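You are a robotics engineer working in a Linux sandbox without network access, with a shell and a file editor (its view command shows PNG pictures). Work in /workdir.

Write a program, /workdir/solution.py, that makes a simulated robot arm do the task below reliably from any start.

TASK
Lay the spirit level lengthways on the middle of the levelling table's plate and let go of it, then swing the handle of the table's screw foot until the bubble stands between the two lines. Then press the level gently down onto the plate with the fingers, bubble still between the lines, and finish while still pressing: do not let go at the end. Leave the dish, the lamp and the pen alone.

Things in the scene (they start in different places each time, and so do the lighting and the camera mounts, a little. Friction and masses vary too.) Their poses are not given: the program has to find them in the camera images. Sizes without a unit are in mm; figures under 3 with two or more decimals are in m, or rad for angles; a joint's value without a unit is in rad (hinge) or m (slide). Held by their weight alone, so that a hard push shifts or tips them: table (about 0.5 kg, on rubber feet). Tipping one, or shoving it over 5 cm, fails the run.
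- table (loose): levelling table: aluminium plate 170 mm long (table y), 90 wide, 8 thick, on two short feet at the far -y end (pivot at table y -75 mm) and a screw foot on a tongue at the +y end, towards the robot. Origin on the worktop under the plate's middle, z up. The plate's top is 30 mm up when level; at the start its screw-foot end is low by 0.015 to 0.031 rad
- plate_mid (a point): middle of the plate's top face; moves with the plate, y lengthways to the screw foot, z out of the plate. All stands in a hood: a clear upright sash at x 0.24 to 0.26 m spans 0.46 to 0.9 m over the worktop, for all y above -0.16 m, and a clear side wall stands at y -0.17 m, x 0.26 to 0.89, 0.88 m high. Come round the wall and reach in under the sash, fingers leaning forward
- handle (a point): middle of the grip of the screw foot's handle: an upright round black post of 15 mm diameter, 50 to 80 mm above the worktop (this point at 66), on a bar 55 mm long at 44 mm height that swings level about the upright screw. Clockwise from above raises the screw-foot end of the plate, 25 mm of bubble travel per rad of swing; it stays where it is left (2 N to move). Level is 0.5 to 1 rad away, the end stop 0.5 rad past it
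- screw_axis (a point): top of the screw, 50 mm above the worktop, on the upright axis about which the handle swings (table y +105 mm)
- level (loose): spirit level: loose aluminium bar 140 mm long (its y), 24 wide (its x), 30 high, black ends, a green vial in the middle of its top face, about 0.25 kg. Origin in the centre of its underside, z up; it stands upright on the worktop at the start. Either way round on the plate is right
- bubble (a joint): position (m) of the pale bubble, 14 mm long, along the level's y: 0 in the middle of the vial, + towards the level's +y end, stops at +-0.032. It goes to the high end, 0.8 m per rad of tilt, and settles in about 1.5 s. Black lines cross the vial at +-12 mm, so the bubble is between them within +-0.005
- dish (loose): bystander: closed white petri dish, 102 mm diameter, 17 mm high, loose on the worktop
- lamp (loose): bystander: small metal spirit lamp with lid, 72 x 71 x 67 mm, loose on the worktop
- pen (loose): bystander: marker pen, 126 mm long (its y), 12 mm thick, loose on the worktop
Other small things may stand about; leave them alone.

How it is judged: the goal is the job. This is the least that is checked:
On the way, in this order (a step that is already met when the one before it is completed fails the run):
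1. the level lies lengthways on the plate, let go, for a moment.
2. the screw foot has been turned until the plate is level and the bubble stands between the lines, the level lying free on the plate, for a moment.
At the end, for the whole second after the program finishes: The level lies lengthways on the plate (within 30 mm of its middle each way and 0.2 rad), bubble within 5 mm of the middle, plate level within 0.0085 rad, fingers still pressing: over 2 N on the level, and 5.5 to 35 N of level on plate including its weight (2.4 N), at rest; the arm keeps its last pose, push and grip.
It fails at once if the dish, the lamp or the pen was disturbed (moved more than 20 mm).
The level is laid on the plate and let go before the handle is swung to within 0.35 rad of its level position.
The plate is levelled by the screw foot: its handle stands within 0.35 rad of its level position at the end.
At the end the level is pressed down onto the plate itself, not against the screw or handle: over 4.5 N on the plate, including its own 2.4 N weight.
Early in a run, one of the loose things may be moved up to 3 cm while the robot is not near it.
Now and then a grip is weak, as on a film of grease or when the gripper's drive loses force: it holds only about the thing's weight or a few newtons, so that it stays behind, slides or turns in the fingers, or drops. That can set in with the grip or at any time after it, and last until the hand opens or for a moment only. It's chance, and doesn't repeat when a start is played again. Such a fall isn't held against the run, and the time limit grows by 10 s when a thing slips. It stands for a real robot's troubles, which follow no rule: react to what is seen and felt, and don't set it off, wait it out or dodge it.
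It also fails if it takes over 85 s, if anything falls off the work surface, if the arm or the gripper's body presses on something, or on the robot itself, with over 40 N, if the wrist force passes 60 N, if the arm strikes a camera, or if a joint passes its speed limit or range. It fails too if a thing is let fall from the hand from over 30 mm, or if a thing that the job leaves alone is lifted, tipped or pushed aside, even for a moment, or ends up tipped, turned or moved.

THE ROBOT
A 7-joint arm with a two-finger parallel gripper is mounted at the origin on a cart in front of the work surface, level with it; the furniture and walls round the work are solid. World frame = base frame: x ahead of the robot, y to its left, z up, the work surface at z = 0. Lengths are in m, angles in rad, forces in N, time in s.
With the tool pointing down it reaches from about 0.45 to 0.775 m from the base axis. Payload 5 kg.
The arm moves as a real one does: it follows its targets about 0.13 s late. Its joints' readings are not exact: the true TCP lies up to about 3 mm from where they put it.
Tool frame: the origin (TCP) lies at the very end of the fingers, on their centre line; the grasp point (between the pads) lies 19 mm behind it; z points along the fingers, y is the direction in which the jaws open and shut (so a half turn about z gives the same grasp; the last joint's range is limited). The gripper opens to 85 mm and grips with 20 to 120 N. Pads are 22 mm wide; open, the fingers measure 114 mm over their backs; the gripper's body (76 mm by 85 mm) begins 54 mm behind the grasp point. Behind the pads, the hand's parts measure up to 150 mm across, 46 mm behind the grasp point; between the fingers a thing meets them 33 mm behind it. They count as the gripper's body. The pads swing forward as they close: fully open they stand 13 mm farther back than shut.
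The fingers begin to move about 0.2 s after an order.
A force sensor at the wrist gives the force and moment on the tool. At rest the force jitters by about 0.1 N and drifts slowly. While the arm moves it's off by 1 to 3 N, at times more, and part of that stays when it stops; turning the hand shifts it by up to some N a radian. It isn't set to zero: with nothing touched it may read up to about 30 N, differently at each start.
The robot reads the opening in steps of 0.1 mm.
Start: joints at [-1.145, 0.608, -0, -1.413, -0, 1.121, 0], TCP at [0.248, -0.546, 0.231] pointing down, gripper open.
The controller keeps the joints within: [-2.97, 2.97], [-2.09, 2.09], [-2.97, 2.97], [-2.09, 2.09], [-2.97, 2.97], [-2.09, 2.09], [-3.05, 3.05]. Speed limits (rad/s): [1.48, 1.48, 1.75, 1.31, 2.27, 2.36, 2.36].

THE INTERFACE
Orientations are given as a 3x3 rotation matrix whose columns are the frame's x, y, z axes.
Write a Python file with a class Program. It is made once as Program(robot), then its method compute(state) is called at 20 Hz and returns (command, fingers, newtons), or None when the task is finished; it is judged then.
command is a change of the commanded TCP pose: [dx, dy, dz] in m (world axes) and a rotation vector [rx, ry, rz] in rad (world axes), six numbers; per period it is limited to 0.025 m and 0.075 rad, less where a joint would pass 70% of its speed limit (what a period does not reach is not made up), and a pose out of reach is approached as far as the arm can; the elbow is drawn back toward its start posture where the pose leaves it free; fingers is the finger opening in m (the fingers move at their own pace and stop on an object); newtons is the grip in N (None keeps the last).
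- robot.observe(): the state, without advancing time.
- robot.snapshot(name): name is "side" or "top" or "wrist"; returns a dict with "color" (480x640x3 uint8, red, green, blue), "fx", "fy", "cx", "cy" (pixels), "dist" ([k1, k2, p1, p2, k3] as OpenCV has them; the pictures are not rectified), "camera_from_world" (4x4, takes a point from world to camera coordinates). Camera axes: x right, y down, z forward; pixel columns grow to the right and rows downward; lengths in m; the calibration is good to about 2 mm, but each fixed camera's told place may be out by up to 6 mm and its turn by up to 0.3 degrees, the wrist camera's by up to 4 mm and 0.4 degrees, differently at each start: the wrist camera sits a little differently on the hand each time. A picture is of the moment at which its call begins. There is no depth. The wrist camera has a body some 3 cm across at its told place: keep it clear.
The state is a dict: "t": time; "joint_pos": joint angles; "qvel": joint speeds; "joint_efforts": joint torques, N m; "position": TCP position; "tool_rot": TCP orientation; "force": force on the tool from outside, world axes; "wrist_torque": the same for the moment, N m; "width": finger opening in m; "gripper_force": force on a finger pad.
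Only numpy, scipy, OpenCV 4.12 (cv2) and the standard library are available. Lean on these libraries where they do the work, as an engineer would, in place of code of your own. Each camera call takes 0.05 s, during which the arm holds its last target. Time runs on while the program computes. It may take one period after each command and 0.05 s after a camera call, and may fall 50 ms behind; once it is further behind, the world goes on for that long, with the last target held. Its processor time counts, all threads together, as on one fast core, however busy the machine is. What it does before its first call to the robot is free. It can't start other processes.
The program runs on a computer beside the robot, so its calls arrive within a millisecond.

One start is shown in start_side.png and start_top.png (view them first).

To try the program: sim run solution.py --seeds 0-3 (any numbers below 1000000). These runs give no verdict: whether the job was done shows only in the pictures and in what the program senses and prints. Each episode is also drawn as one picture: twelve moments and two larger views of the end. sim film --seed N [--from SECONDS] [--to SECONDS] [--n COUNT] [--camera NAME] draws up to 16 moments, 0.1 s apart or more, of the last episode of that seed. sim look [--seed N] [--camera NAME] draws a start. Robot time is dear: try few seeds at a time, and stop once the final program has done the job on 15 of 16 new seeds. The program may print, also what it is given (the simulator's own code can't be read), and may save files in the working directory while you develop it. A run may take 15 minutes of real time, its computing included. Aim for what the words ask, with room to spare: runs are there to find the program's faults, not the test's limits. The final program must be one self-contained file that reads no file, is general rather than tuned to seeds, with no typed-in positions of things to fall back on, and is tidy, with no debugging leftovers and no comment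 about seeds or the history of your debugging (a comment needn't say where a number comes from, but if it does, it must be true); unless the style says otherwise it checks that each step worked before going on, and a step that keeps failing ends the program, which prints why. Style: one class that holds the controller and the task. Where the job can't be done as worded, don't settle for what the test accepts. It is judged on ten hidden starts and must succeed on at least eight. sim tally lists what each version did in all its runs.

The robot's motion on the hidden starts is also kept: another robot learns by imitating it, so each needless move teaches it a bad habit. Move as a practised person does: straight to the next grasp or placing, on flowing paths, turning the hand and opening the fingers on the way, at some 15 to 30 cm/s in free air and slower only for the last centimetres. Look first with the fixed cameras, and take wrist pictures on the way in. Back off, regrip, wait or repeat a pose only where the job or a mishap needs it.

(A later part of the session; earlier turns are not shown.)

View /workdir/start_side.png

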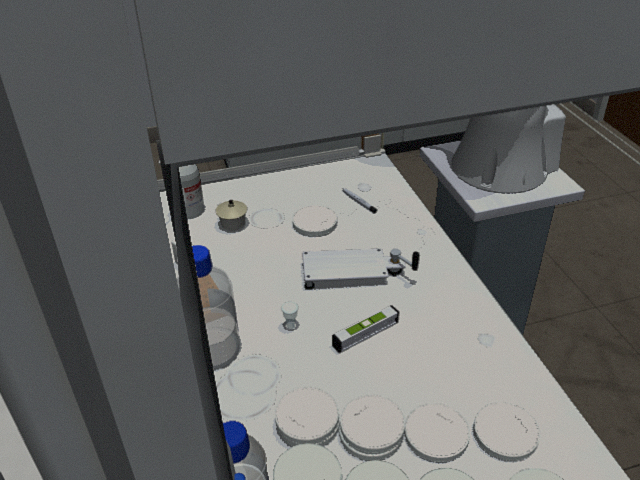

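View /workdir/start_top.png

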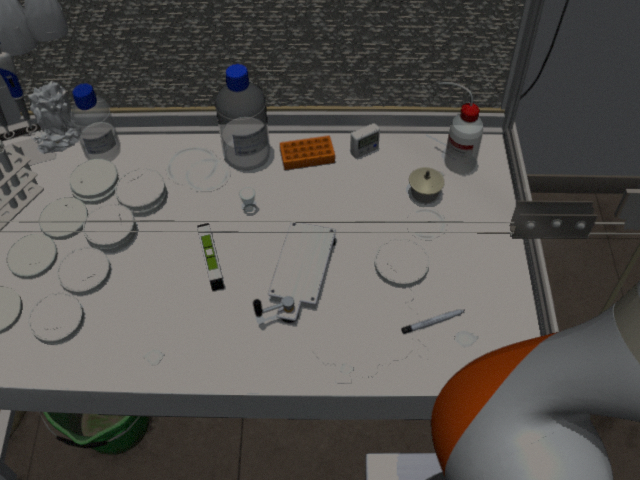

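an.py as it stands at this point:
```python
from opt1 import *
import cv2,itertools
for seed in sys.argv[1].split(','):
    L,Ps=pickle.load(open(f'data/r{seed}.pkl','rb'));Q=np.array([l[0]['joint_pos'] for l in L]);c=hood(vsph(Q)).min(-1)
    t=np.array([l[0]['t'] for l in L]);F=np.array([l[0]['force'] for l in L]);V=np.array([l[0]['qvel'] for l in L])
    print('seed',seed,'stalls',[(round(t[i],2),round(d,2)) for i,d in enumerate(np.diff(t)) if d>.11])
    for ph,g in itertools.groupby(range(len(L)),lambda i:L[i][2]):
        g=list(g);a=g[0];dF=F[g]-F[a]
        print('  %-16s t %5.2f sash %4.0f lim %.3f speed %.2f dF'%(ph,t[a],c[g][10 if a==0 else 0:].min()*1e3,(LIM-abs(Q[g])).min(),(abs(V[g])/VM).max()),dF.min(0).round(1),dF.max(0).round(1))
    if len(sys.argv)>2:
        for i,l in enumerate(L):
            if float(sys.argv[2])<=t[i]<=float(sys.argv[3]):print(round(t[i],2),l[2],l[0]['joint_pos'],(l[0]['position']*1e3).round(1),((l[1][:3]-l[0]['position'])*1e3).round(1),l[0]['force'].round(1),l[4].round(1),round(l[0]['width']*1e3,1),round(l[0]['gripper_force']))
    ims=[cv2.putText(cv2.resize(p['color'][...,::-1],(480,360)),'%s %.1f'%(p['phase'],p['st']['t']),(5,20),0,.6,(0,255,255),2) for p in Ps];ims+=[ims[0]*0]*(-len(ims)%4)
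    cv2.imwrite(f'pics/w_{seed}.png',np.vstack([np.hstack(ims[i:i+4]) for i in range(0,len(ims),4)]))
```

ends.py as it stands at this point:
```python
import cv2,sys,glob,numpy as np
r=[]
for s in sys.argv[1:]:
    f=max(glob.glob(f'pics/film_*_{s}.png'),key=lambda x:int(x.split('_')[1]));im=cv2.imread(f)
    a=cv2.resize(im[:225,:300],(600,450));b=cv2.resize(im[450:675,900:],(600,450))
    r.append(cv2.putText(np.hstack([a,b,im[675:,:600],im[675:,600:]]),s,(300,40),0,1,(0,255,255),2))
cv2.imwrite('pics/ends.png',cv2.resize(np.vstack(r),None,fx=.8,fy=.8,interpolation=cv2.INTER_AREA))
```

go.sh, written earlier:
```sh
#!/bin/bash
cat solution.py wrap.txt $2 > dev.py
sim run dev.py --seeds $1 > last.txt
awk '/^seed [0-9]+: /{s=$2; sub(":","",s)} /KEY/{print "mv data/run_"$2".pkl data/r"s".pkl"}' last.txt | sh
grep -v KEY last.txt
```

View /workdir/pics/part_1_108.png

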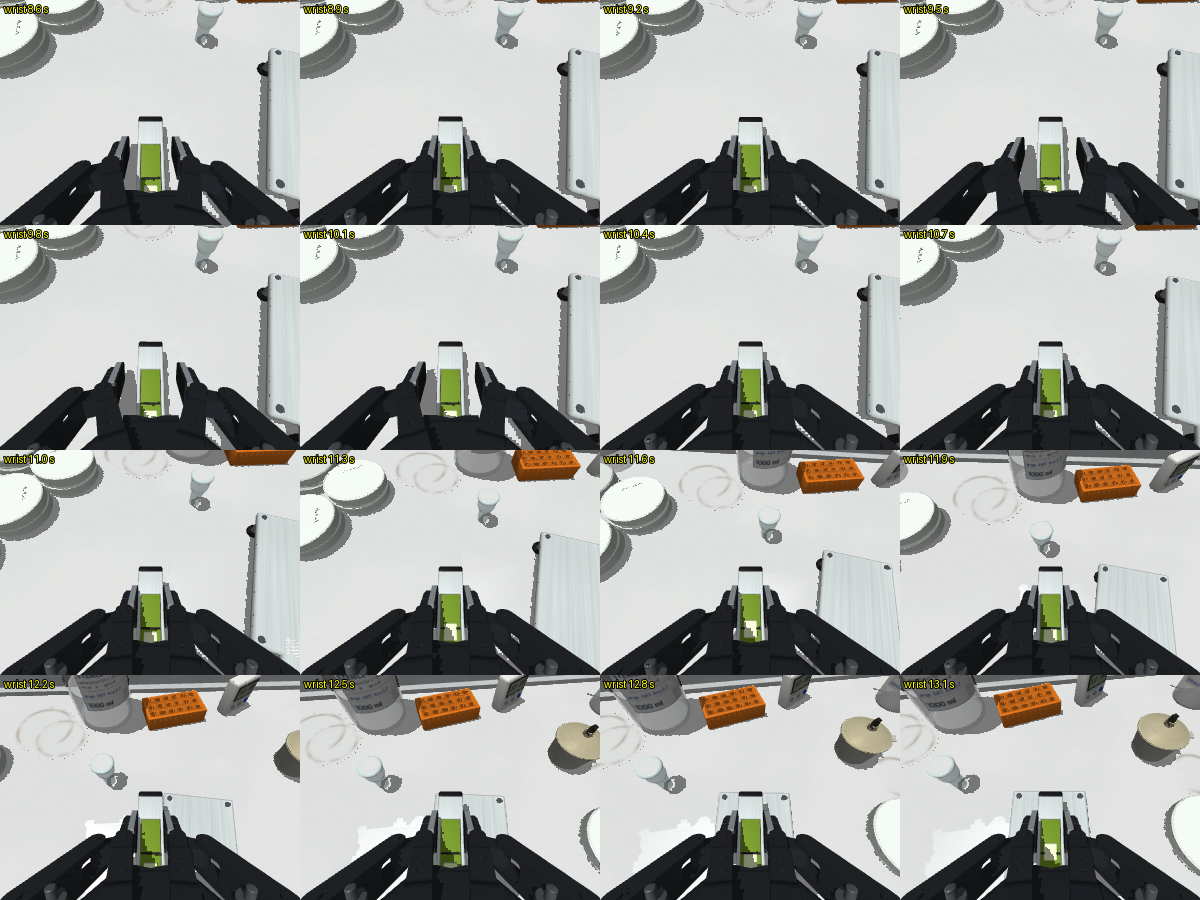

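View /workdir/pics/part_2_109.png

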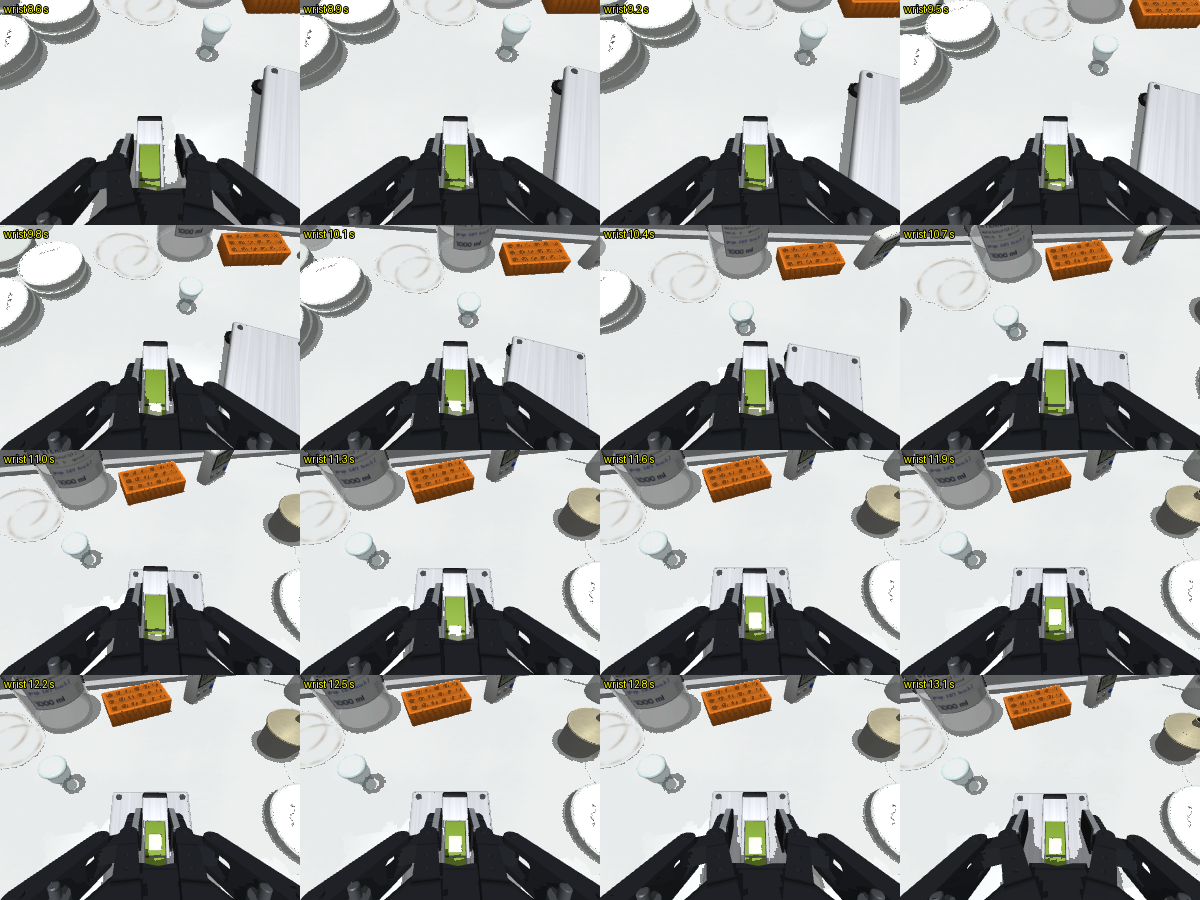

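```bash
cd /workdir && ./go.sh 109; python3 an.py 109 8.6 12.8 | cut -c1-220
```

```text
seed 109: ran (23.51 s, 0.06 s of it while the program computed)
  peaks (forces smoothed over 0.04 s; joint_speed as a share of its limit): {'wrist_N': 8.42, 'joint_speed': 0.48}
  printed:
    0.00 survey [0.4635 0.427  0.1876] [ 0.5015  0.2833 -0.162 ] [0.3751 0.3503]
    0.00 grip 46 0.01
    5.96 table [ 0.5333  0.2824 -0.1652] post [0.4077 0.352 ] True level [0.4663 0.4202 0.1878]
    5.96 grip 42 0.046
    8.76 cam shift -0.0038
    12.06 in hand [(319, 266), (319, 266), (319, 266), (319, 266), (319, 266), (319, 266), (319, 266)]
    14.31 table [ 0.5327  0.2882 -0.1688] post [0.408  0.3574] True level [0.4666 0.4223 0.1865]
    15.11 bubble 19.83 [ 0.5331  0.2854 -0.2015] rel [ 0.0009 -0.0028] -0.033
    17.81 bubble 0.69 [ 0.5355  0.2814 -0.1965] rel [ 0.0038 -0.0063] -0.028
    18.06 bubble 0.45 [ 0.5354  0.2814 -0.1953] rel [ 0.0038 -0.0063] -0.027
    21.81 no level
    21.81 bubble -0.76 [ 0.5354  0.2814 -0.1953] rel [ 0.0038 -0.0063] -0.027
    22.06 no level
    22.06 bubble -0.51 [ 0.5354  0.2814 -0.1953] rel [ 0.0038 -0.0063] -0.027
    done: pressing with 8.1 N, bubble at -0.5 mm
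    22.06 final side table [ 0.5307  0.2963 -0.1312] first [ 0.5033  0.2918 -0.1612] level [ 0.532   0.2946 -0.1824]
seed 109 drawn, picture: /workdir/pics/film_49_109.png
1 run
seed 109 stalls [(np.float64(0.0), np.float64(0.21))]
  enter_hood       t  0.00 sash   54 lim 0.065 speed 0.46 dF [-1.9 -2.9 -2. ] [1.5 0.5 0.7]
  carry_level      t  8.26 sash   48 lim 0.252 speed 0.15 dF [-0.8 -0.2 -2.6] [0.8 1.3 7.3]
  touch_down       t 11.51 sash   46 lim 0.252 speed 0.02 dF [-1.2 -0.1 -0. ] [0.1 0.2 7.4]
  let_go           t 12.06 sash   43 lim 0.254 speed 0.02 dF [ 0.  -0.5 -8.3] [2.4 0.  0. ]
  reach_handle     t 12.46 sash   43 lim 0.058 speed 0.45 dF [-0.9 -1.  -1.3] [0.8 0.9 0.7]
  level_plate      t 14.66 sash  135 lim 0.077 speed 0.05 dF [-2.5 -0.3  0. ] [0.1 0.4 2.7]
  swing_handle     t 15.11 sash  116 lim 0.082 speed 0.38 dF [-0.1 -2.8 -3.5] [2.8 1.7 2.7]
  watch_bubble     t 17.21 sash  111 lim 0.392 speed 0.06 dF [-0.9 -0.1 -1.1] [0.  0.2 2. ]
  press_level      t 18.06 sash   38 lim 0.227 speed 0.48 dF [-0.4 -1.7 -1. ] [0.9 0.7 0.9]
  touch_down       t 19.86 sash   52 lim 0.227 speed 0.04 dF [-1.6 -0.1  0. ] [0.  0.4 5.4]
  regulate_press   t 20.56 sash   54 lim 0.230 speed 0.03 dF [ 0.  -0.1 -4. ] [1.8 0.2 0. ]
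  watch_bubble     t 21.21 sash   52 lim 0.230 speed 0.02 dF [-0.3 -0.1 -0.1] [0.1 0.2 0.3]
8.61 carry_level [-1.4  -1.63  1.83 -1.77  1.96  0.62 -0.4 ] [511.9 430.8  14.1] [-0.1 -0.  -0.1] [-2.5  0.6 -6.6] [-2.7 -0.5 -7.8] 31.2 1
8.66 carry_level [-1.4  -1.63  1.84 -1.77  1.96  0.62 -0.4 ] [511.9 430.8  14. ] [-0.1  0.  -0. ] [-3.5  0.5 -0.5] [-2.7 -0.5 -7.8] 23.8 21
8.71 carry_level [-1.4  -1.63  1.84 -1.77  1.96  0.62 -0.4 ] [512.  430.8  14.2] [-0.2 -0.  -0.2] [-2.2 -0.4 -4.1] [-2.7 -0.5 -7.8] 23.2 43
8.76 carry_level [-1.4  -1.62  1.85 -1.77  1.96  0.61 -0.41] [512.  430.8  14.2] [-0.2 -0.   0.2] [-2.5 -0.1 -4.3] [-2.7 -0.5 -7.8] 23.2 43
8.86 carry_level [-1.4  -1.62  1.85 -1.77  1.95  0.61 -0.41] [512.  430.8  14.3] [-0.1 -0.1  1.5] [-1.9 -0.3 -4.9] [-2.4 -0.3 -7.5] 23.2 43
8.91 carry_level [-1.4  -1.61  1.85 -1.77  1.95  0.6  -0.41] [511.9 430.8  14.3] [ 0.1 -0.1  3.4] [-2.1 -0.5 -8.1] [-2.1 -0.5 -7.8] 23.2 43
8.96 carry_level [-1.4  -1.61  1.86 -1.77  1.95  0.6  -0.42] [511.8 430.7  14.6] [ 0.5 -0.3  5.7] [ -2.7  -0.1 -10.3] [-2.4 -0.2 -8.1] 23.2 42
9.01 carry_level [-1.4  -1.6   1.86 -1.77  1.95  0.6  -0.42] [511.8 430.7  15.6] [ 1.  -0.5  7.8] [ -2.7  -0.2 -10.4] [-2.7 -0.2 -8.4] 23.2 42
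9.06 carry_level [-1.4  -1.6   1.86 -1.77  1.94  0.6  -0.42] [511.9 430.6  17.2] [ 1.5 -0.8  9.6] [ -2.8  -0.2 -10.2] [-2.8 -0.2 -8.7] 23.2 42
9.11 carry_level [-1.41 -1.59  1.86 -1.78  1.94  0.6  -0.42] [512.2 430.5  19.5] [ 2.2 -1.3 11. ] [ -2.5  -0.2 -10.3] [-2.5 -0.2 -9. ] 23.2 42
9.16 carry_level [-1.41 -1.58  1.86 -1.78  1.93  0.59 -0.42] [512.6 430.2  22.2] [ 3.1 -1.8 12.1] [ -2.4  -0.4 -10.4] [-2.4 -0.4 -9.3] 23.2 42
9.26 carry_level [-1.41 -1.57  1.86 -1.78  1.92  0.59 -0.42] [513.8 429.6  27.9] [ 3.5 -2.2 10.3] [-2.9 -0.3 -9.6] [-2.7 -0.3 -9.6] 23.2 42
9.31 carry_level [-1.41 -1.56  1.85 -1.78  1.91  0.59 -0.42] [514.4 429.2  30.2] [ 4.9 -3.  11.7] [ -3.2  -0.4 -10.1] [-3.  -0.4 -9.9] 23.2 42
9.36 carry_level [-1.41 -1.56  1.85 -1.78  1.91  0.59 -0.42] [515.4 428.5  33.2] [ 6.4 -3.9 12.3] [ -2.9  -0.1 -10.2] [ -2.9  -0.1 -10.2] 23.2 42
9.41 carry_level [-1.42 -1.55  1.85 -1.78  1.9   0.59 -0.42] [516.9 427.6  36.6] [ 8.  -4.9 12.2] [ -2.8  -0.4 -10.1] [ -2.8  -0.4 -10.1] 23.2 42
9.46 carry_level [-1.42 -1.54  1.85 -1.78  1.89  0.59 -0.42] [518.8 426.5  40.1] [ 9.6 -6.  11.5] [-2.7 -0.8 -9.6] [-2.7 -0.7 -9.8] 23.2 42
9.51 carry_level [-1.43 -1.53  1.85 -1.78  1.88  0.59 -0.43] [521.1 425.1  43.6] [11.3 -7.1 10.5] [-2.9  0.  -9.6] [-2.9 -0.4 -9.6] 23.2 42
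9.56 carry_level [-1.43 -1.52  1.85 -1.78  1.87  0.59 -0.43] [523.9 423.4  46.9] [12.8 -8.3  9.3] [-3.   0.2 -9.9] [-3.  -0.1 -9.9] 23.2 42
9.61 carry_level [-1.44 -1.52  1.85 -1.78  1.87  0.59 -0.43] [527.2 421.4  49.8] [14.1 -9.4  8.1] [-3.2 -0.5 -9.6] [-3.2 -0.4 -9.6] 23.2 42
9.71 carry_level [-1.46 -1.51  1.84 -1.78  1.86  0.59 -0.43] [533.8 417.1  54.3] [12.2 -8.7  5.1] [-2.7  0.3 -9.1] [-2.9 -0.1 -9.3] 23.2 42
9.76 carry_level [-1.46 -1.5   1.84 -1.77  1.85  0.59 -0.43] [536.5 415.2  55.7] [ 14.2 -10.8   4.9] [-3.1  0.6 -9.2] [-3.1  0.2 -9.2] 23.2 42
9.81 carry_level [-1.47 -1.5   1.84 -1.77  1.85  0.59 -0.43] [540.1 412.7  57.1] [ 15.4 -12.5   4.4] [-2.9 -0.2 -9.6] [-2.9 -0.1 -9.5] 23.2 42
9.86 carry_level [-1.48 -1.49  1.84 -1.77  1.84  0.59 -0.43] [544.3 409.5  58.4] [ 15.8 -14.    3.7] [-3.2  0.2 -9.9] [-3.2  0.2 -9.8] 23.2 42
9.91 carry_level [-1.49 -1.49  1.85 -1.77  1.84  0.59 -0.43] [548.7 405.9  59.6] [ 15.7 -15.4   2.9] [-2.4 -0.4 -9.9] [-2.9 -0.1 -9.9] 23.2 42
9.96 carry_level [-1.51 -1.49  1.85 -1.76  1.83  0.58 -0.43] [553.3 401.8  60.6] [ 15.1 -16.7   2.2] [-3.  -0.2 -9.7] [-3.  -0.2 -9.7] 23.2 42
10.01 carry_level [-1.52 -1.48  1.85 -1.76  1.83  0.58 -0.43] [557.9 397.3  61.4] [ 14.2 -18.    1.6] [-2.5  0.1 -9.1] [-2.7  0.1 -9.4] 23.2 42
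10.06 carry_level [-1.53 -1.48  1.85 -1.76  1.83  0.58 -0.42] [562.2 392.5  62. ] [ 12.9 -19.3   1.1] [-2.2  0.1 -9.2] [-2.4  0.1 -9.2] 23.2 42
10.16 carry_level [-1.54 -1.48  1.85 -1.76  1.82  0.57 -0.42] [569.2 383.3  62.7] [  8.4 -16.6   0.4] [-2.4 -0.4 -9. ] [-2.4 -0.2 -9. ] 23.2 42
10.21 carry_level [-1.55 -1.47  1.85 -1.76  1.81  0.57 -0.41] [571.5 379.4  62.8] [  7.9 -19.5   0.1] [-3.2  0.4 -9.4] [-2.7  0.1 -9.3] 23.2 42
10.26 carry_level [-1.56 -1.47  1.86 -1.76  1.81  0.56 -0.41] [573.9 374.6  62.8] [  6.9 -21.7  -0.1] [-3.3  0.5 -9.1] [-3.   0.4 -9.1] 23.2 42
10.31 carry_level [-1.56 -1.47  1.86 -1.76  1.8   0.56 -0.4 ] [576.2 368.8  62.8] [  5.5 -23.1  -0.4] [-2.6  0.5 -9.1] [-2.7  0.5 -9.1] 23.2 42
10.36 carry_level [-1.57 -1.47  1.86 -1.76  1.8   0.55 -0.39] [578.2 362.4  62.7] [  4.1 -23.8  -0.7] [ -2.4  -0.6 -10. ] [-2.4  0.2 -9.4] 23.2 42
10.41 carry_level [-1.58 -1.47  1.86 -1.77  1.79  0.55 -0.38] [579.8 355.7  62.5] [  2.7 -24.2  -1. ] [ -2.3  -0.6 -10. ] [-2.3 -0.1 -9.7] 23.2 42
10.46 carry_level [-1.58 -1.46  1.87 -1.77  1.78  0.54 -0.37] [580.9 348.8  62.3] [  1.5 -24.1  -1.3] [ -2.1  -0.5 -10. ] [ -2.1  -0.4 -10. ] 23.2 42
10.51 carry_level [-1.58 -1.46  1.87 -1.78  1.78  0.54 -0.36] [581.7 341.8  61.9] [  0.5 -23.7  -1.6] [-2.7  0.2 -9.1] [-2.4 -0.1 -9.7] 23.2 42
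10.61 carry_level [-1.59 -1.46  1.87 -1.79  1.77  0.52 -0.34] [582.2 329.7  61.1] [ -0.6 -18.   -1.5] [-2.9  0.  -9.4] [-2.7  0.  -9.4] 23.2 42
10.66 carry_level [-1.59 -1.46  1.88 -1.79  1.76  0.52 -0.33] [582.2 325.2  60.8] [ -1.1 -19.3  -2. ] [-3.2  0.8 -9.6] [-3.   0.3 -9.6] 23.2 42
10.71 carry_level [-1.59 -1.46  1.88 -1.8   1.76  0.51 -0.32] [582.  320.   60.3] [ -1.5 -19.3  -2.4] [-2.7  0.4 -9.8] [-2.7  0.4 -9.8] 23.2 42
10.76 carry_level [-1.59 -1.46  1.88 -1.81  1.75  0.51 -0.31] [581.7 314.3  59.6] [ -1.7 -18.4  -2.8] [-3.1  0.1 -9.5] [-3.   0.1 -9.5] 23.2 42
10.81 carry_level [-1.6  -1.46  1.89 -1.81  1.75  0.5  -0.3 ] [581.3 308.7  58.9] [ -1.7 -16.7  -3.1] [-2.9 -0.3 -9.9] [-2.9 -0.2 -9.8] 23.2 42
10.86 carry_level [-1.6  -1.45  1.89 -1.82  1.74  0.5  -0.29] [580.8 303.4  58. ] [ -1.6 -14.7  -3.4] [-3.5  0.2 -9.6] [-3.2  0.1 -9.6] 23.2 42
10.91 carry_level [-1.6  -1.45  1.89 -1.82  1.74  0.49 -0.28] [580.3 298.6  57.1] [ -1.4 -12.7  -3.6] [-3.3 -0.1 -9.4] [-3.3 -0.1 -9.4] 23.2 42
10.96 carry_level [-1.6  -1.45  1.9  -1.83  1.73  0.49 -0.27] [579.8 294.4  56. ] [ -1.2 -10.7  -3.7] [-3.2 -0.1 -9.5] [-3.2 -0.1 -9.5] 23.2 42
11.06 carry_level [-1.6  -1.45  1.9  -1.83  1.73  0.48 -0.26] [579.1 288.4  54.1] [-0.7 -6.3 -3. ] [-3.2  0.1 -9.8] [-3.2  0.1 -9.8] 23.2 42
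11.11 carry_level [-1.61 -1.45  1.9  -1.83  1.73  0.48 -0.26] [578.9 286.5  53.4] [-0.6 -5.7 -3.3] [ -2.9   0.5 -10. ] [ -2.9   0.4 -10. ] 23.2 42
11.16 carry_level [-1.61 -1.45  1.91 -1.83  1.73  0.47 -0.26] [578.6 284.7  52.4] [-0.5 -4.8 -3.4] [-3.2 -0.2 -9.6] [-3.2  0.1 -9.7] 23.2 42
11.21 carry_level [-1.61 -1.45  1.91 -1.84  1.73  0.47 -0.26] [578.4 283.1  51.4] [-0.4 -3.8 -3.3] [-3.  -0.  -9.5] [-3.  -0.  -9.5] 23.2 42
11.26 carry_level [-1.61 -1.45  1.91 -1.84  1.73  0.47 -0.25] [578.3 281.7  50.4] [-0.3 -2.8 -3. ] [-3.1  0.3 -9.6] [-3.1  0.3 -9.6] 23.2 42
11.31 carry_level [-1.61 -1.45  1.92 -1.84  1.73  0.46 -0.25] [578.2 280.7  49.4] [-0.2 -1.9 -2.6] [-3.   0.3 -9.7] [-3.   0.3 -9.7] 23.2 42
11.36 carry_level [-1.61 -1.45  1.92 -1.84  1.73  0.46 -0.25] [578.1 279.9  48.5] [-0.1 -1.2 -2. ] [ -3.1   0.3 -10. ] [ -3.1   0.3 -10. ] 23.2 42
11.41 carry_level [-1.61 -1.45  1.92 -1.84  1.73  0.46 -0.25] [578.  279.4  47.7] [-0.  -0.7 -1.4] [ -2.9   0.2 -10. ] [ -2.9   0.2 -10. ] 23.2 42
11.51 touch_down [-1.61 -1.45  1.92 -1.84  1.73  0.45 -0.25] [577.9 278.9  46.7] [ 0.1 -0.2 -0.7] [-3.   0.2 -9.8] [-3.   0.2 -9.8] 23.2 42
11.56 touch_down [-1.61 -1.45  1.93 -1.84  1.73  0.45 -0.25] [577.9 278.8  46.4] [ 0.1 -0.1 -0.8] [-3.1  0.4 -9.4] [-3.   0.3 -9.7] 23.2 42
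11.61 touch_down [-1.61 -1.45  1.93 -1.84  1.73  0.45 -0.26] [577.9 278.7  46.2] [ 0.1 -0.1 -0.9] [-3.1  0.1 -9.7] [-3.   0.2 -9.7] 23.2 42
11.66 touch_down [-1.61 -1.45  1.93 -1.84  1.73  0.45 -0.26] [577.9 278.7  45.9] [ 0.1 -0.  -1. ] [-3.2  0.3 -9.8] [-3.1  0.2 -9.7] 23.2 42
11.71 touch_down [-1.61 -1.45  1.93 -1.84  1.73  0.45 -0.26] [577.9 278.7  45.6] [ 0.1 -0.  -1. ] [-3.1  0.2 -9.6] [-3.1  0.2 -9.7] 23.2 42
11.76 touch_down [-1.62 -1.45  1.93 -1.84  1.73  0.45 -0.26] [577.9 278.7  45.3] [ 0.1 -0.  -1. ] [-3.   0.4 -9.5] [-3.1  0.3 -9.6] 23.2 42
11.81 touch_down [-1.62 -1.45  1.93 -1.84  1.73  0.44 -0.26] [577.9 278.7  44.9] [ 0.1 -0.  -1. ] [-3.2  0.2 -9.7] [-3.1  0.3 -9.7] 23.2 42
11.86 touch_down [-1.62 -1.45  1.93 -1.84  1.73  0.44 -0.26] [577.9 278.7  44.6] [ 0.1 -0.  -1. ] [-3.2  0.4 -9.6] [-3.1  0.3 -9.6] 23.2 42
11.91 touch_down [-1.62 -1.45  1.94 -1.84  1.73  0.44 -0.26] [577.9 278.7  44.2] [ 0.1 -0.  -1. ] [-3.   0.3 -9.6] [-3.1  0.3 -9.6] 23.2 42
11.96 touch_down [-1.62 -1.45  1.94 -1.84  1.73  0.44 -0.26] [577.9 278.7  43.9] [ 0.1 -0.  -1.1] [-3.8  0.3 -8.6] [-3.1  0.3 -9.6] 23.2 43
12.01 touch_down [-1.62 -1.45  1.94 -1.84  1.73  0.44 -0.26] [578.1 278.6  43.8] [-0.1  0.   0. ] [-4.2  0.4 -2.4] [-3.1  0.3 -9.6] 23.2 43
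12.06 let_go [-1.62 -1.44  1.94 -1.84  1.74  0.44 -0.26] [578.2 278.6  43.7] [-0.3  0.   0.1] [-4.9  0.5  0.9] [-3.1  0.3 -9.6] 23.2 43
12.11 let_go [-1.62 -1.44  1.94 -1.84  1.73  0.44 -0.26] [578.3 278.6  43.8] [-0.3  0.1  0. ] [-3.8  0.1 -2.1] [-3.1  0.3 -9.6] 23.2 43
12.16 let_go [-1.62 -1.44  1.94 -1.84  1.73  0.43 -0.26] [578.2 278.6  43.8] [-0.2  0.  -0.1] [-2.6  0.  -5.1] [-3.1  0.3 -9.6] 23.2 43
12.21 let_go [-1.62 -1.44  1.94 -1.84  1.73  0.43 -0.26] [578.1 278.6  43.8] [-0.2  0.  -0.1] [-2.5  0.  -5.8] [-3.1  0.3 -9.6] 23.2 43
12.26 let_go [-1.62 -1.44  1.94 -1.84  1.73  0.43 -0.26] [578.1 278.6  43.8] [-0.1  0.  -0.1] [-2.8  0.1 -6.1] [-3.1  0.3 -9.6] 23.2 43
12.31 let_go [-1.62 -1.44  1.94 -1.84  1.73  0.43 -0.26] [578.  278.7  43.7] [-0.1  0.   0. ] [-3.4  0.3 -7.3] [-3.1  0.3 -9.6] 29.2 0
12.36 let_go [-1.62 -1.44  1.95 -1.84  1.73  0.43 -0.26] [578.  278.6  43.7] [-0.  0.  0.] [-3.1  0.4 -7.1] [-3.1  0.3 -9.6] 36.5 0
12.41 let_go [-1.62 -1.44  1.95 -1.84  1.73  0.43 -0.26] [578.  278.7  43.8] [-0. -0.  0.] [-3.2  0.3 -7. ] [-3.1  0.3 -9.6] 43.9 0
12.46 reach_handle [-1.62 -1.44  1.95 -1.84  1.73  0.43 -0.27] [578.  278.6  43.8] [-0.   0.   0.6] [-3.1  0.1 -7.2] [-3.1  0.3 -9.6] 50.9 0
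12.51 reach_handle [-1.62 -1.44  1.95 -1.84  1.73  0.43 -0.27] [578.  278.7  43.8] [-0.1  0.1  2.2] [-3.   0.3 -7.2] [-3.   0.3 -9.3] 51.9 0
12.56 reach_handle [-1.62 -1.44  1.95 -1.84  1.73  0.43 -0.27] [578.  278.6  44. ] [-0.3  0.3  4.6] [-3.1  0.2 -7.4] [-3.1  0.2 -9. ] 52.0 0
12.61 reach_handle [-1.62 -1.43  1.95 -1.84  1.73  0.43 -0.27] [578.  278.7  44.7] [-0.8  0.5  7.2] [-2.9  0.3 -7.6] [-2.9  0.3 -8.7] 52.0 0
12.66 reach_handle [-1.62 -1.43  1.95 -1.84  1.73  0.42 -0.27] [577.9 278.7  46. ] [-1.5  1.1  9.7] [-2.8  0.2 -7.8] [-2.8  0.2 -8.4] 52.0 0
12.71 reach_handle [-1.62 -1.43  1.95 -1.84  1.73  0.42 -0.27] [577.6 278.9  48.2] [-2.5  1.8 11.9] [-2.7  0.1 -7.9] [-2.7  0.1 -8.1] 52.0 0
12.76 reach_handle [-1.61 -1.43  1.94 -1.85  1.74  0.42 -0.28] [577.2 279.2  51.1] [-3.7  2.6 13.6] [-2.8  0.3 -7.5] [-2.8  0.3 -7.8] 52.0 0
```

```bash
cd /workdir && sim run solution.py --seeds 110-115 | grep -v drawn; python3 ends.py 110 111 112 113 114 115; sim tally | tail -3
```

View /workdir/pics/ends.png

```text
seed 110: ran (23.74 s, 0.09 s of it while the program computed)
  peaks (forces smoothed over 0.04 s; joint_speed as a share of its limit): {'wrist_N': 8.28, 'joint_speed': 0.47}
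  printed:
    done: pressing with 7.9 N, bubble at -0.3 mm
seed 111: ran (24.8 s, 0.1 s of it while the program computed)
  peaks (forces smoothed over 0.04 s; joint_speed as a share of its limit): {'wrist_N': 9.61, 'joint_speed': 0.5}
  printed:
    done: pressing with 8.1 N, bubble at -0.5 mm
seed 112: ran (29.87 s, 0.07 s of it while the program computed)
  peaks (forces smoothed over 0.04 s; joint_speed as a share of its limit): {'wrist_N': 15.6, 'joint_speed': 0.46}
  printed:
    the level is slipping in the fingers
    done: pressing with 8.1 N, bubble at -0.3 mm
seed 113: ran (24.04 s, 0.09 s of it while the program computed)
  peaks (forces smoothed over 0.04 s; joint_speed as a share of its limit): {'wrist_N': 10.05, 'joint_speed': 0.5}
  printed:
    done: pressing with 8.1 N, bubble at -1.8 mm
seed 114: ran (24.47 s, 0.07 s of it while the program computed)
  peaks (forces smoothed over 0.04 s; joint_speed as a share of its limit): {'wrist_N': 8.34, 'joint_speed': 0.49}
  printed:
    done: pressing with 8.0 N, bubble at -0.0 mm
seed 115: ran (23.8 s)
  peaks (forces smoothed over 0.04 s; joint_speed as a share of its limit): {'wrist_N': 8.36, 'joint_speed': 0.46}
  printed:
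    done: pressing with 8.2 N, bubble at +0.5 mm
6 run
version 8, dev.py: 2 runs, on seeds 0-1; peak wrist force 10 N, highest fall 28 mm, largest shift of a thing to be left alone 0 mm
version 9, solution.py as it stands: 16 runs, on seeds 100-115; peak wrist force 16 N, highest fall 0 mm, largest shift of a thing to be left alone 0 mm
version 10, dev.py: 1 runs, on seeds 109; peak wrist force 8 N, highest fall 0 mm, largest shift of a thing to be left alone 0 mm
```

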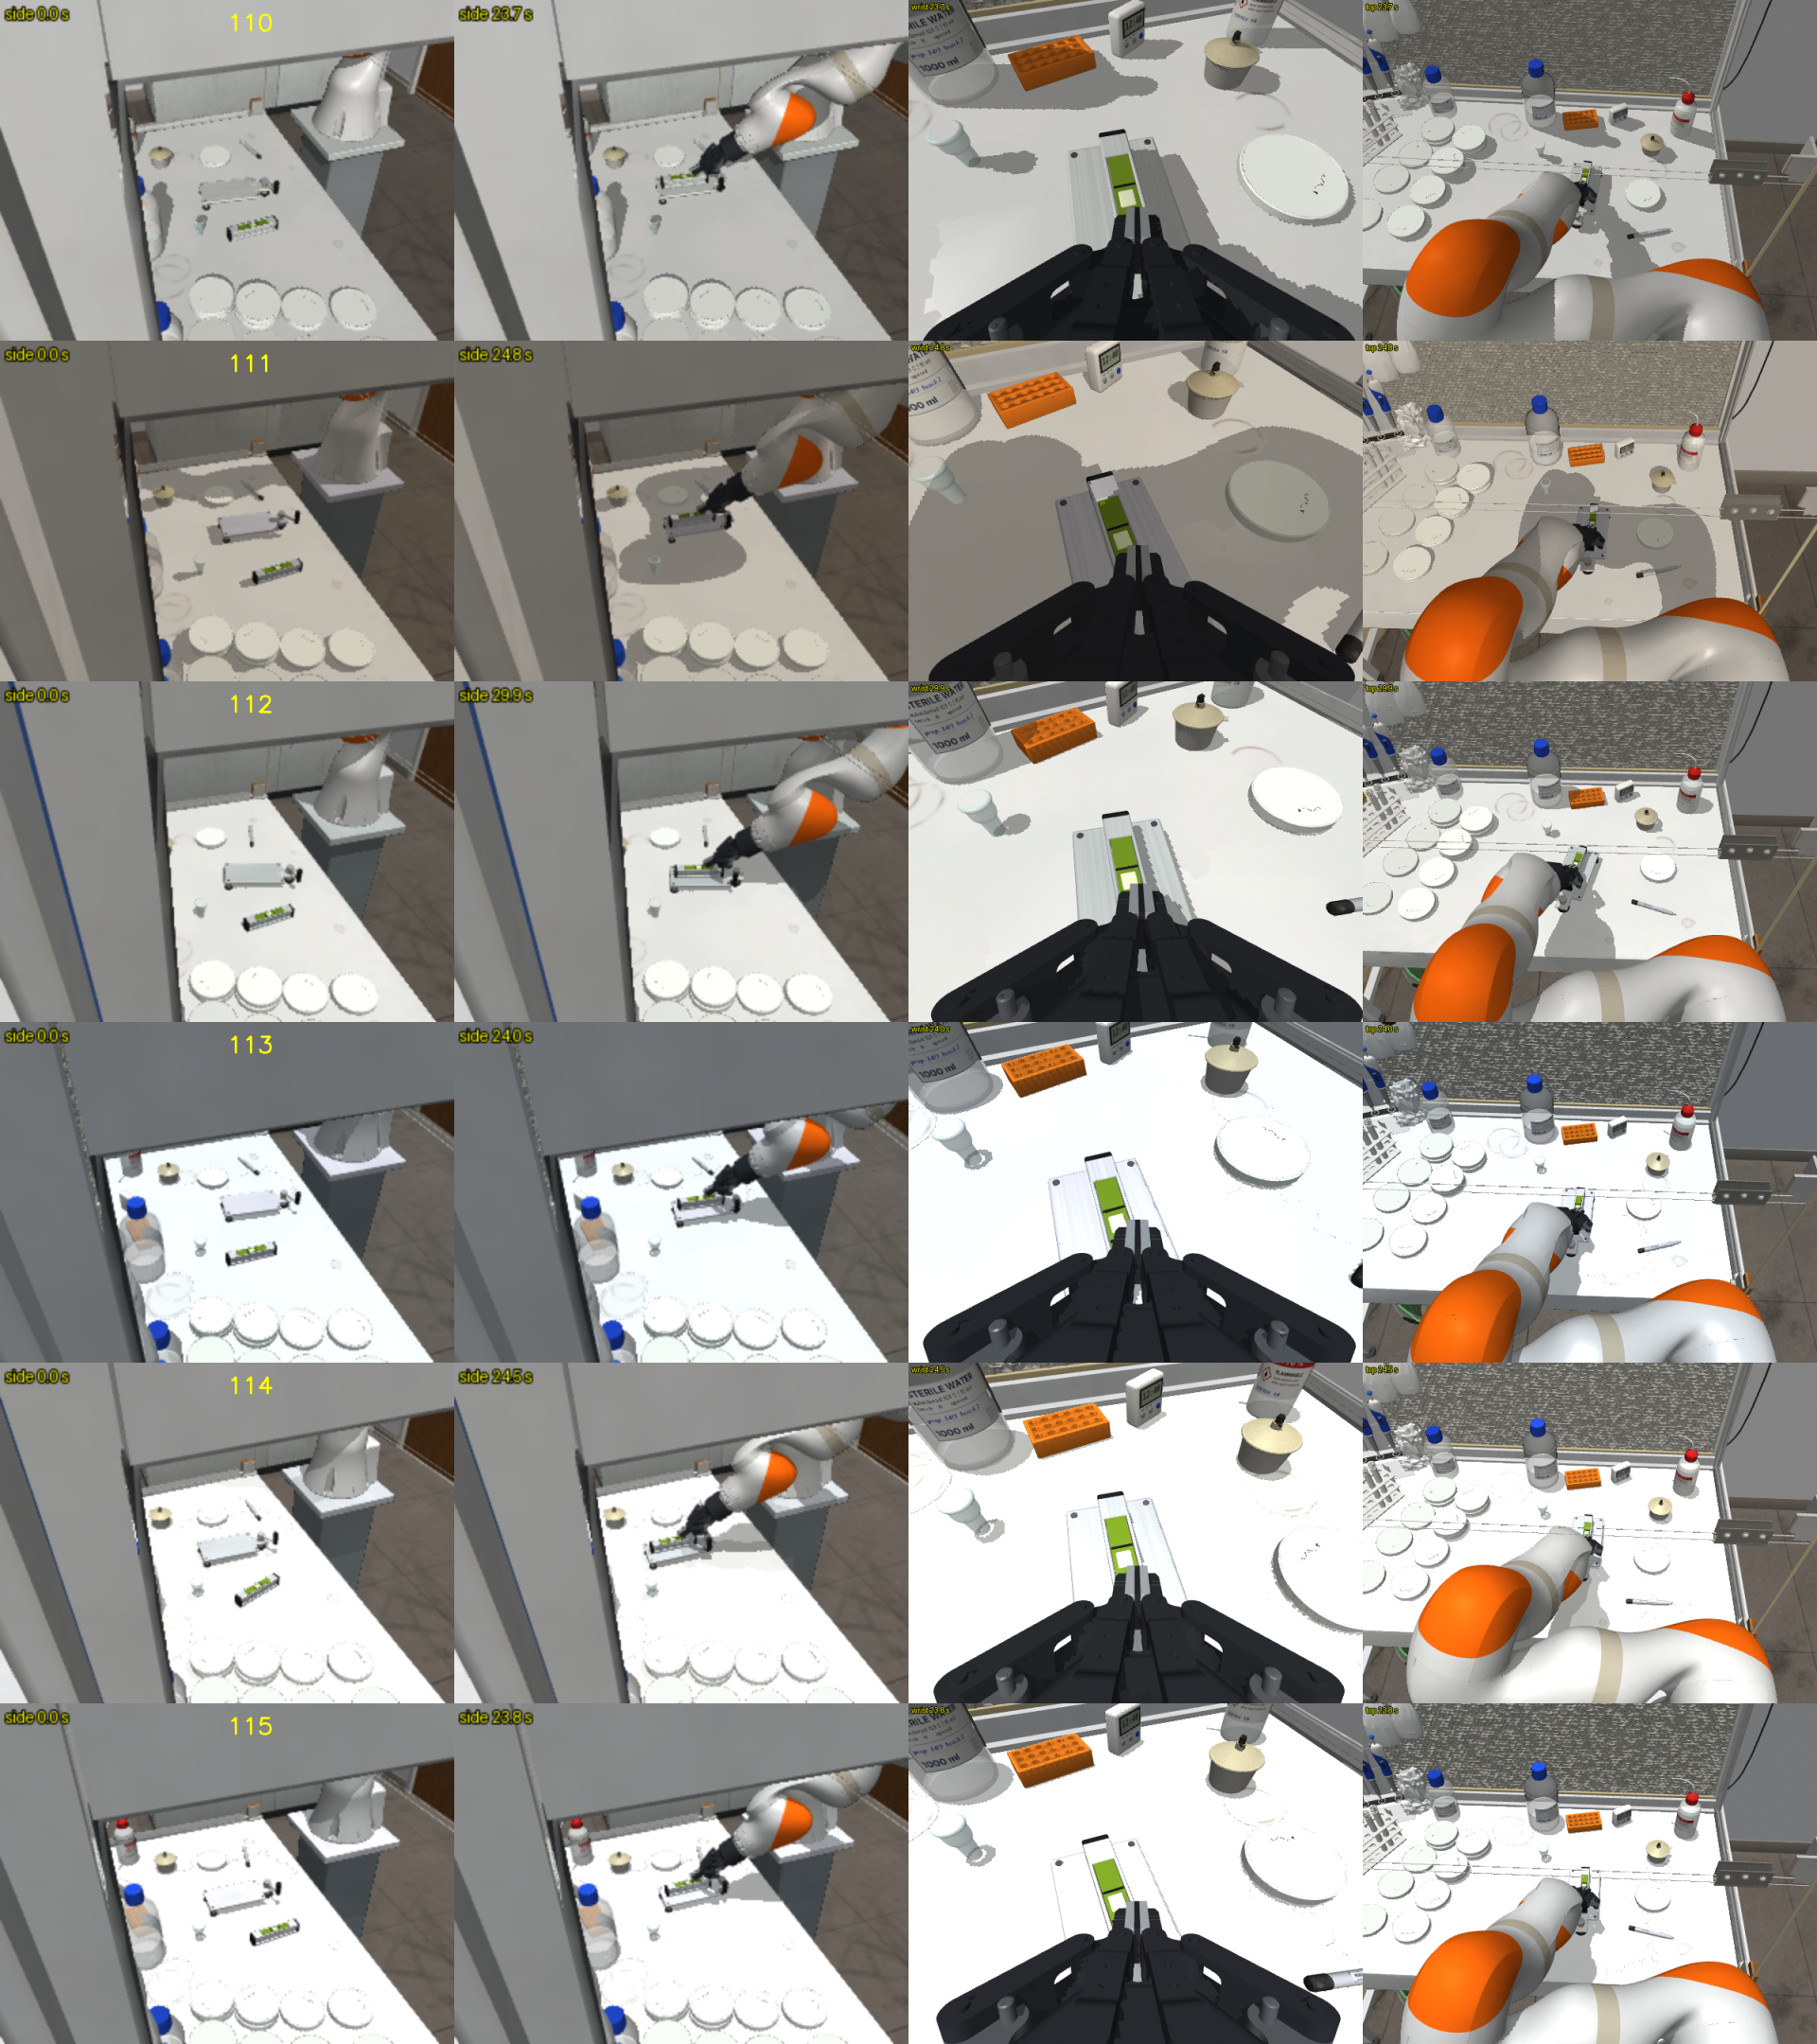

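```bash
cd /workdir && cp $(sim film --seed 112 --from 8.6 --to 16.1 --n 16 --camera wrist | awk '{print $2}') pics/s112.png; grep -nE 'seed|debug|open\(|pickle|TODO' solution.py; wc -l solution.py
```

View /workdir/pics/s112.png

```text
804 solution.py
```

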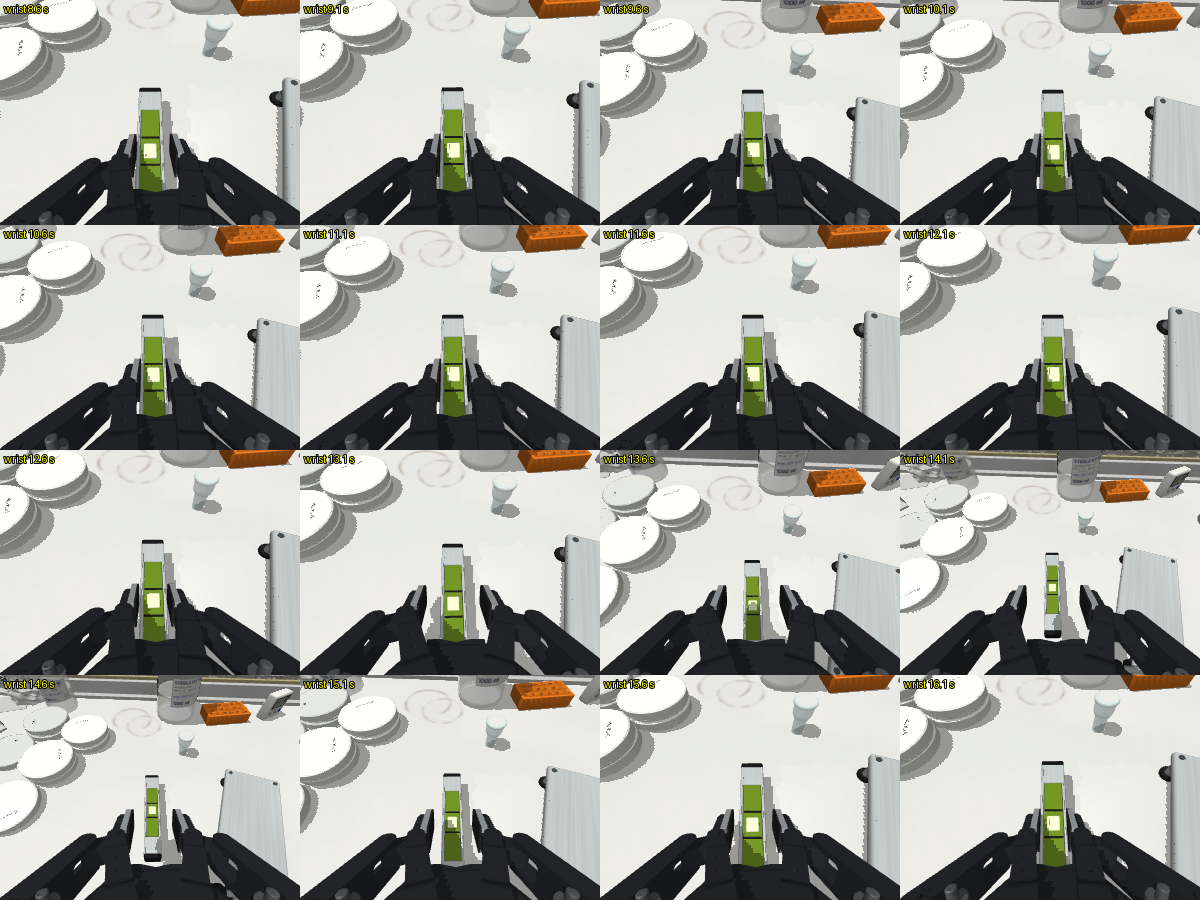

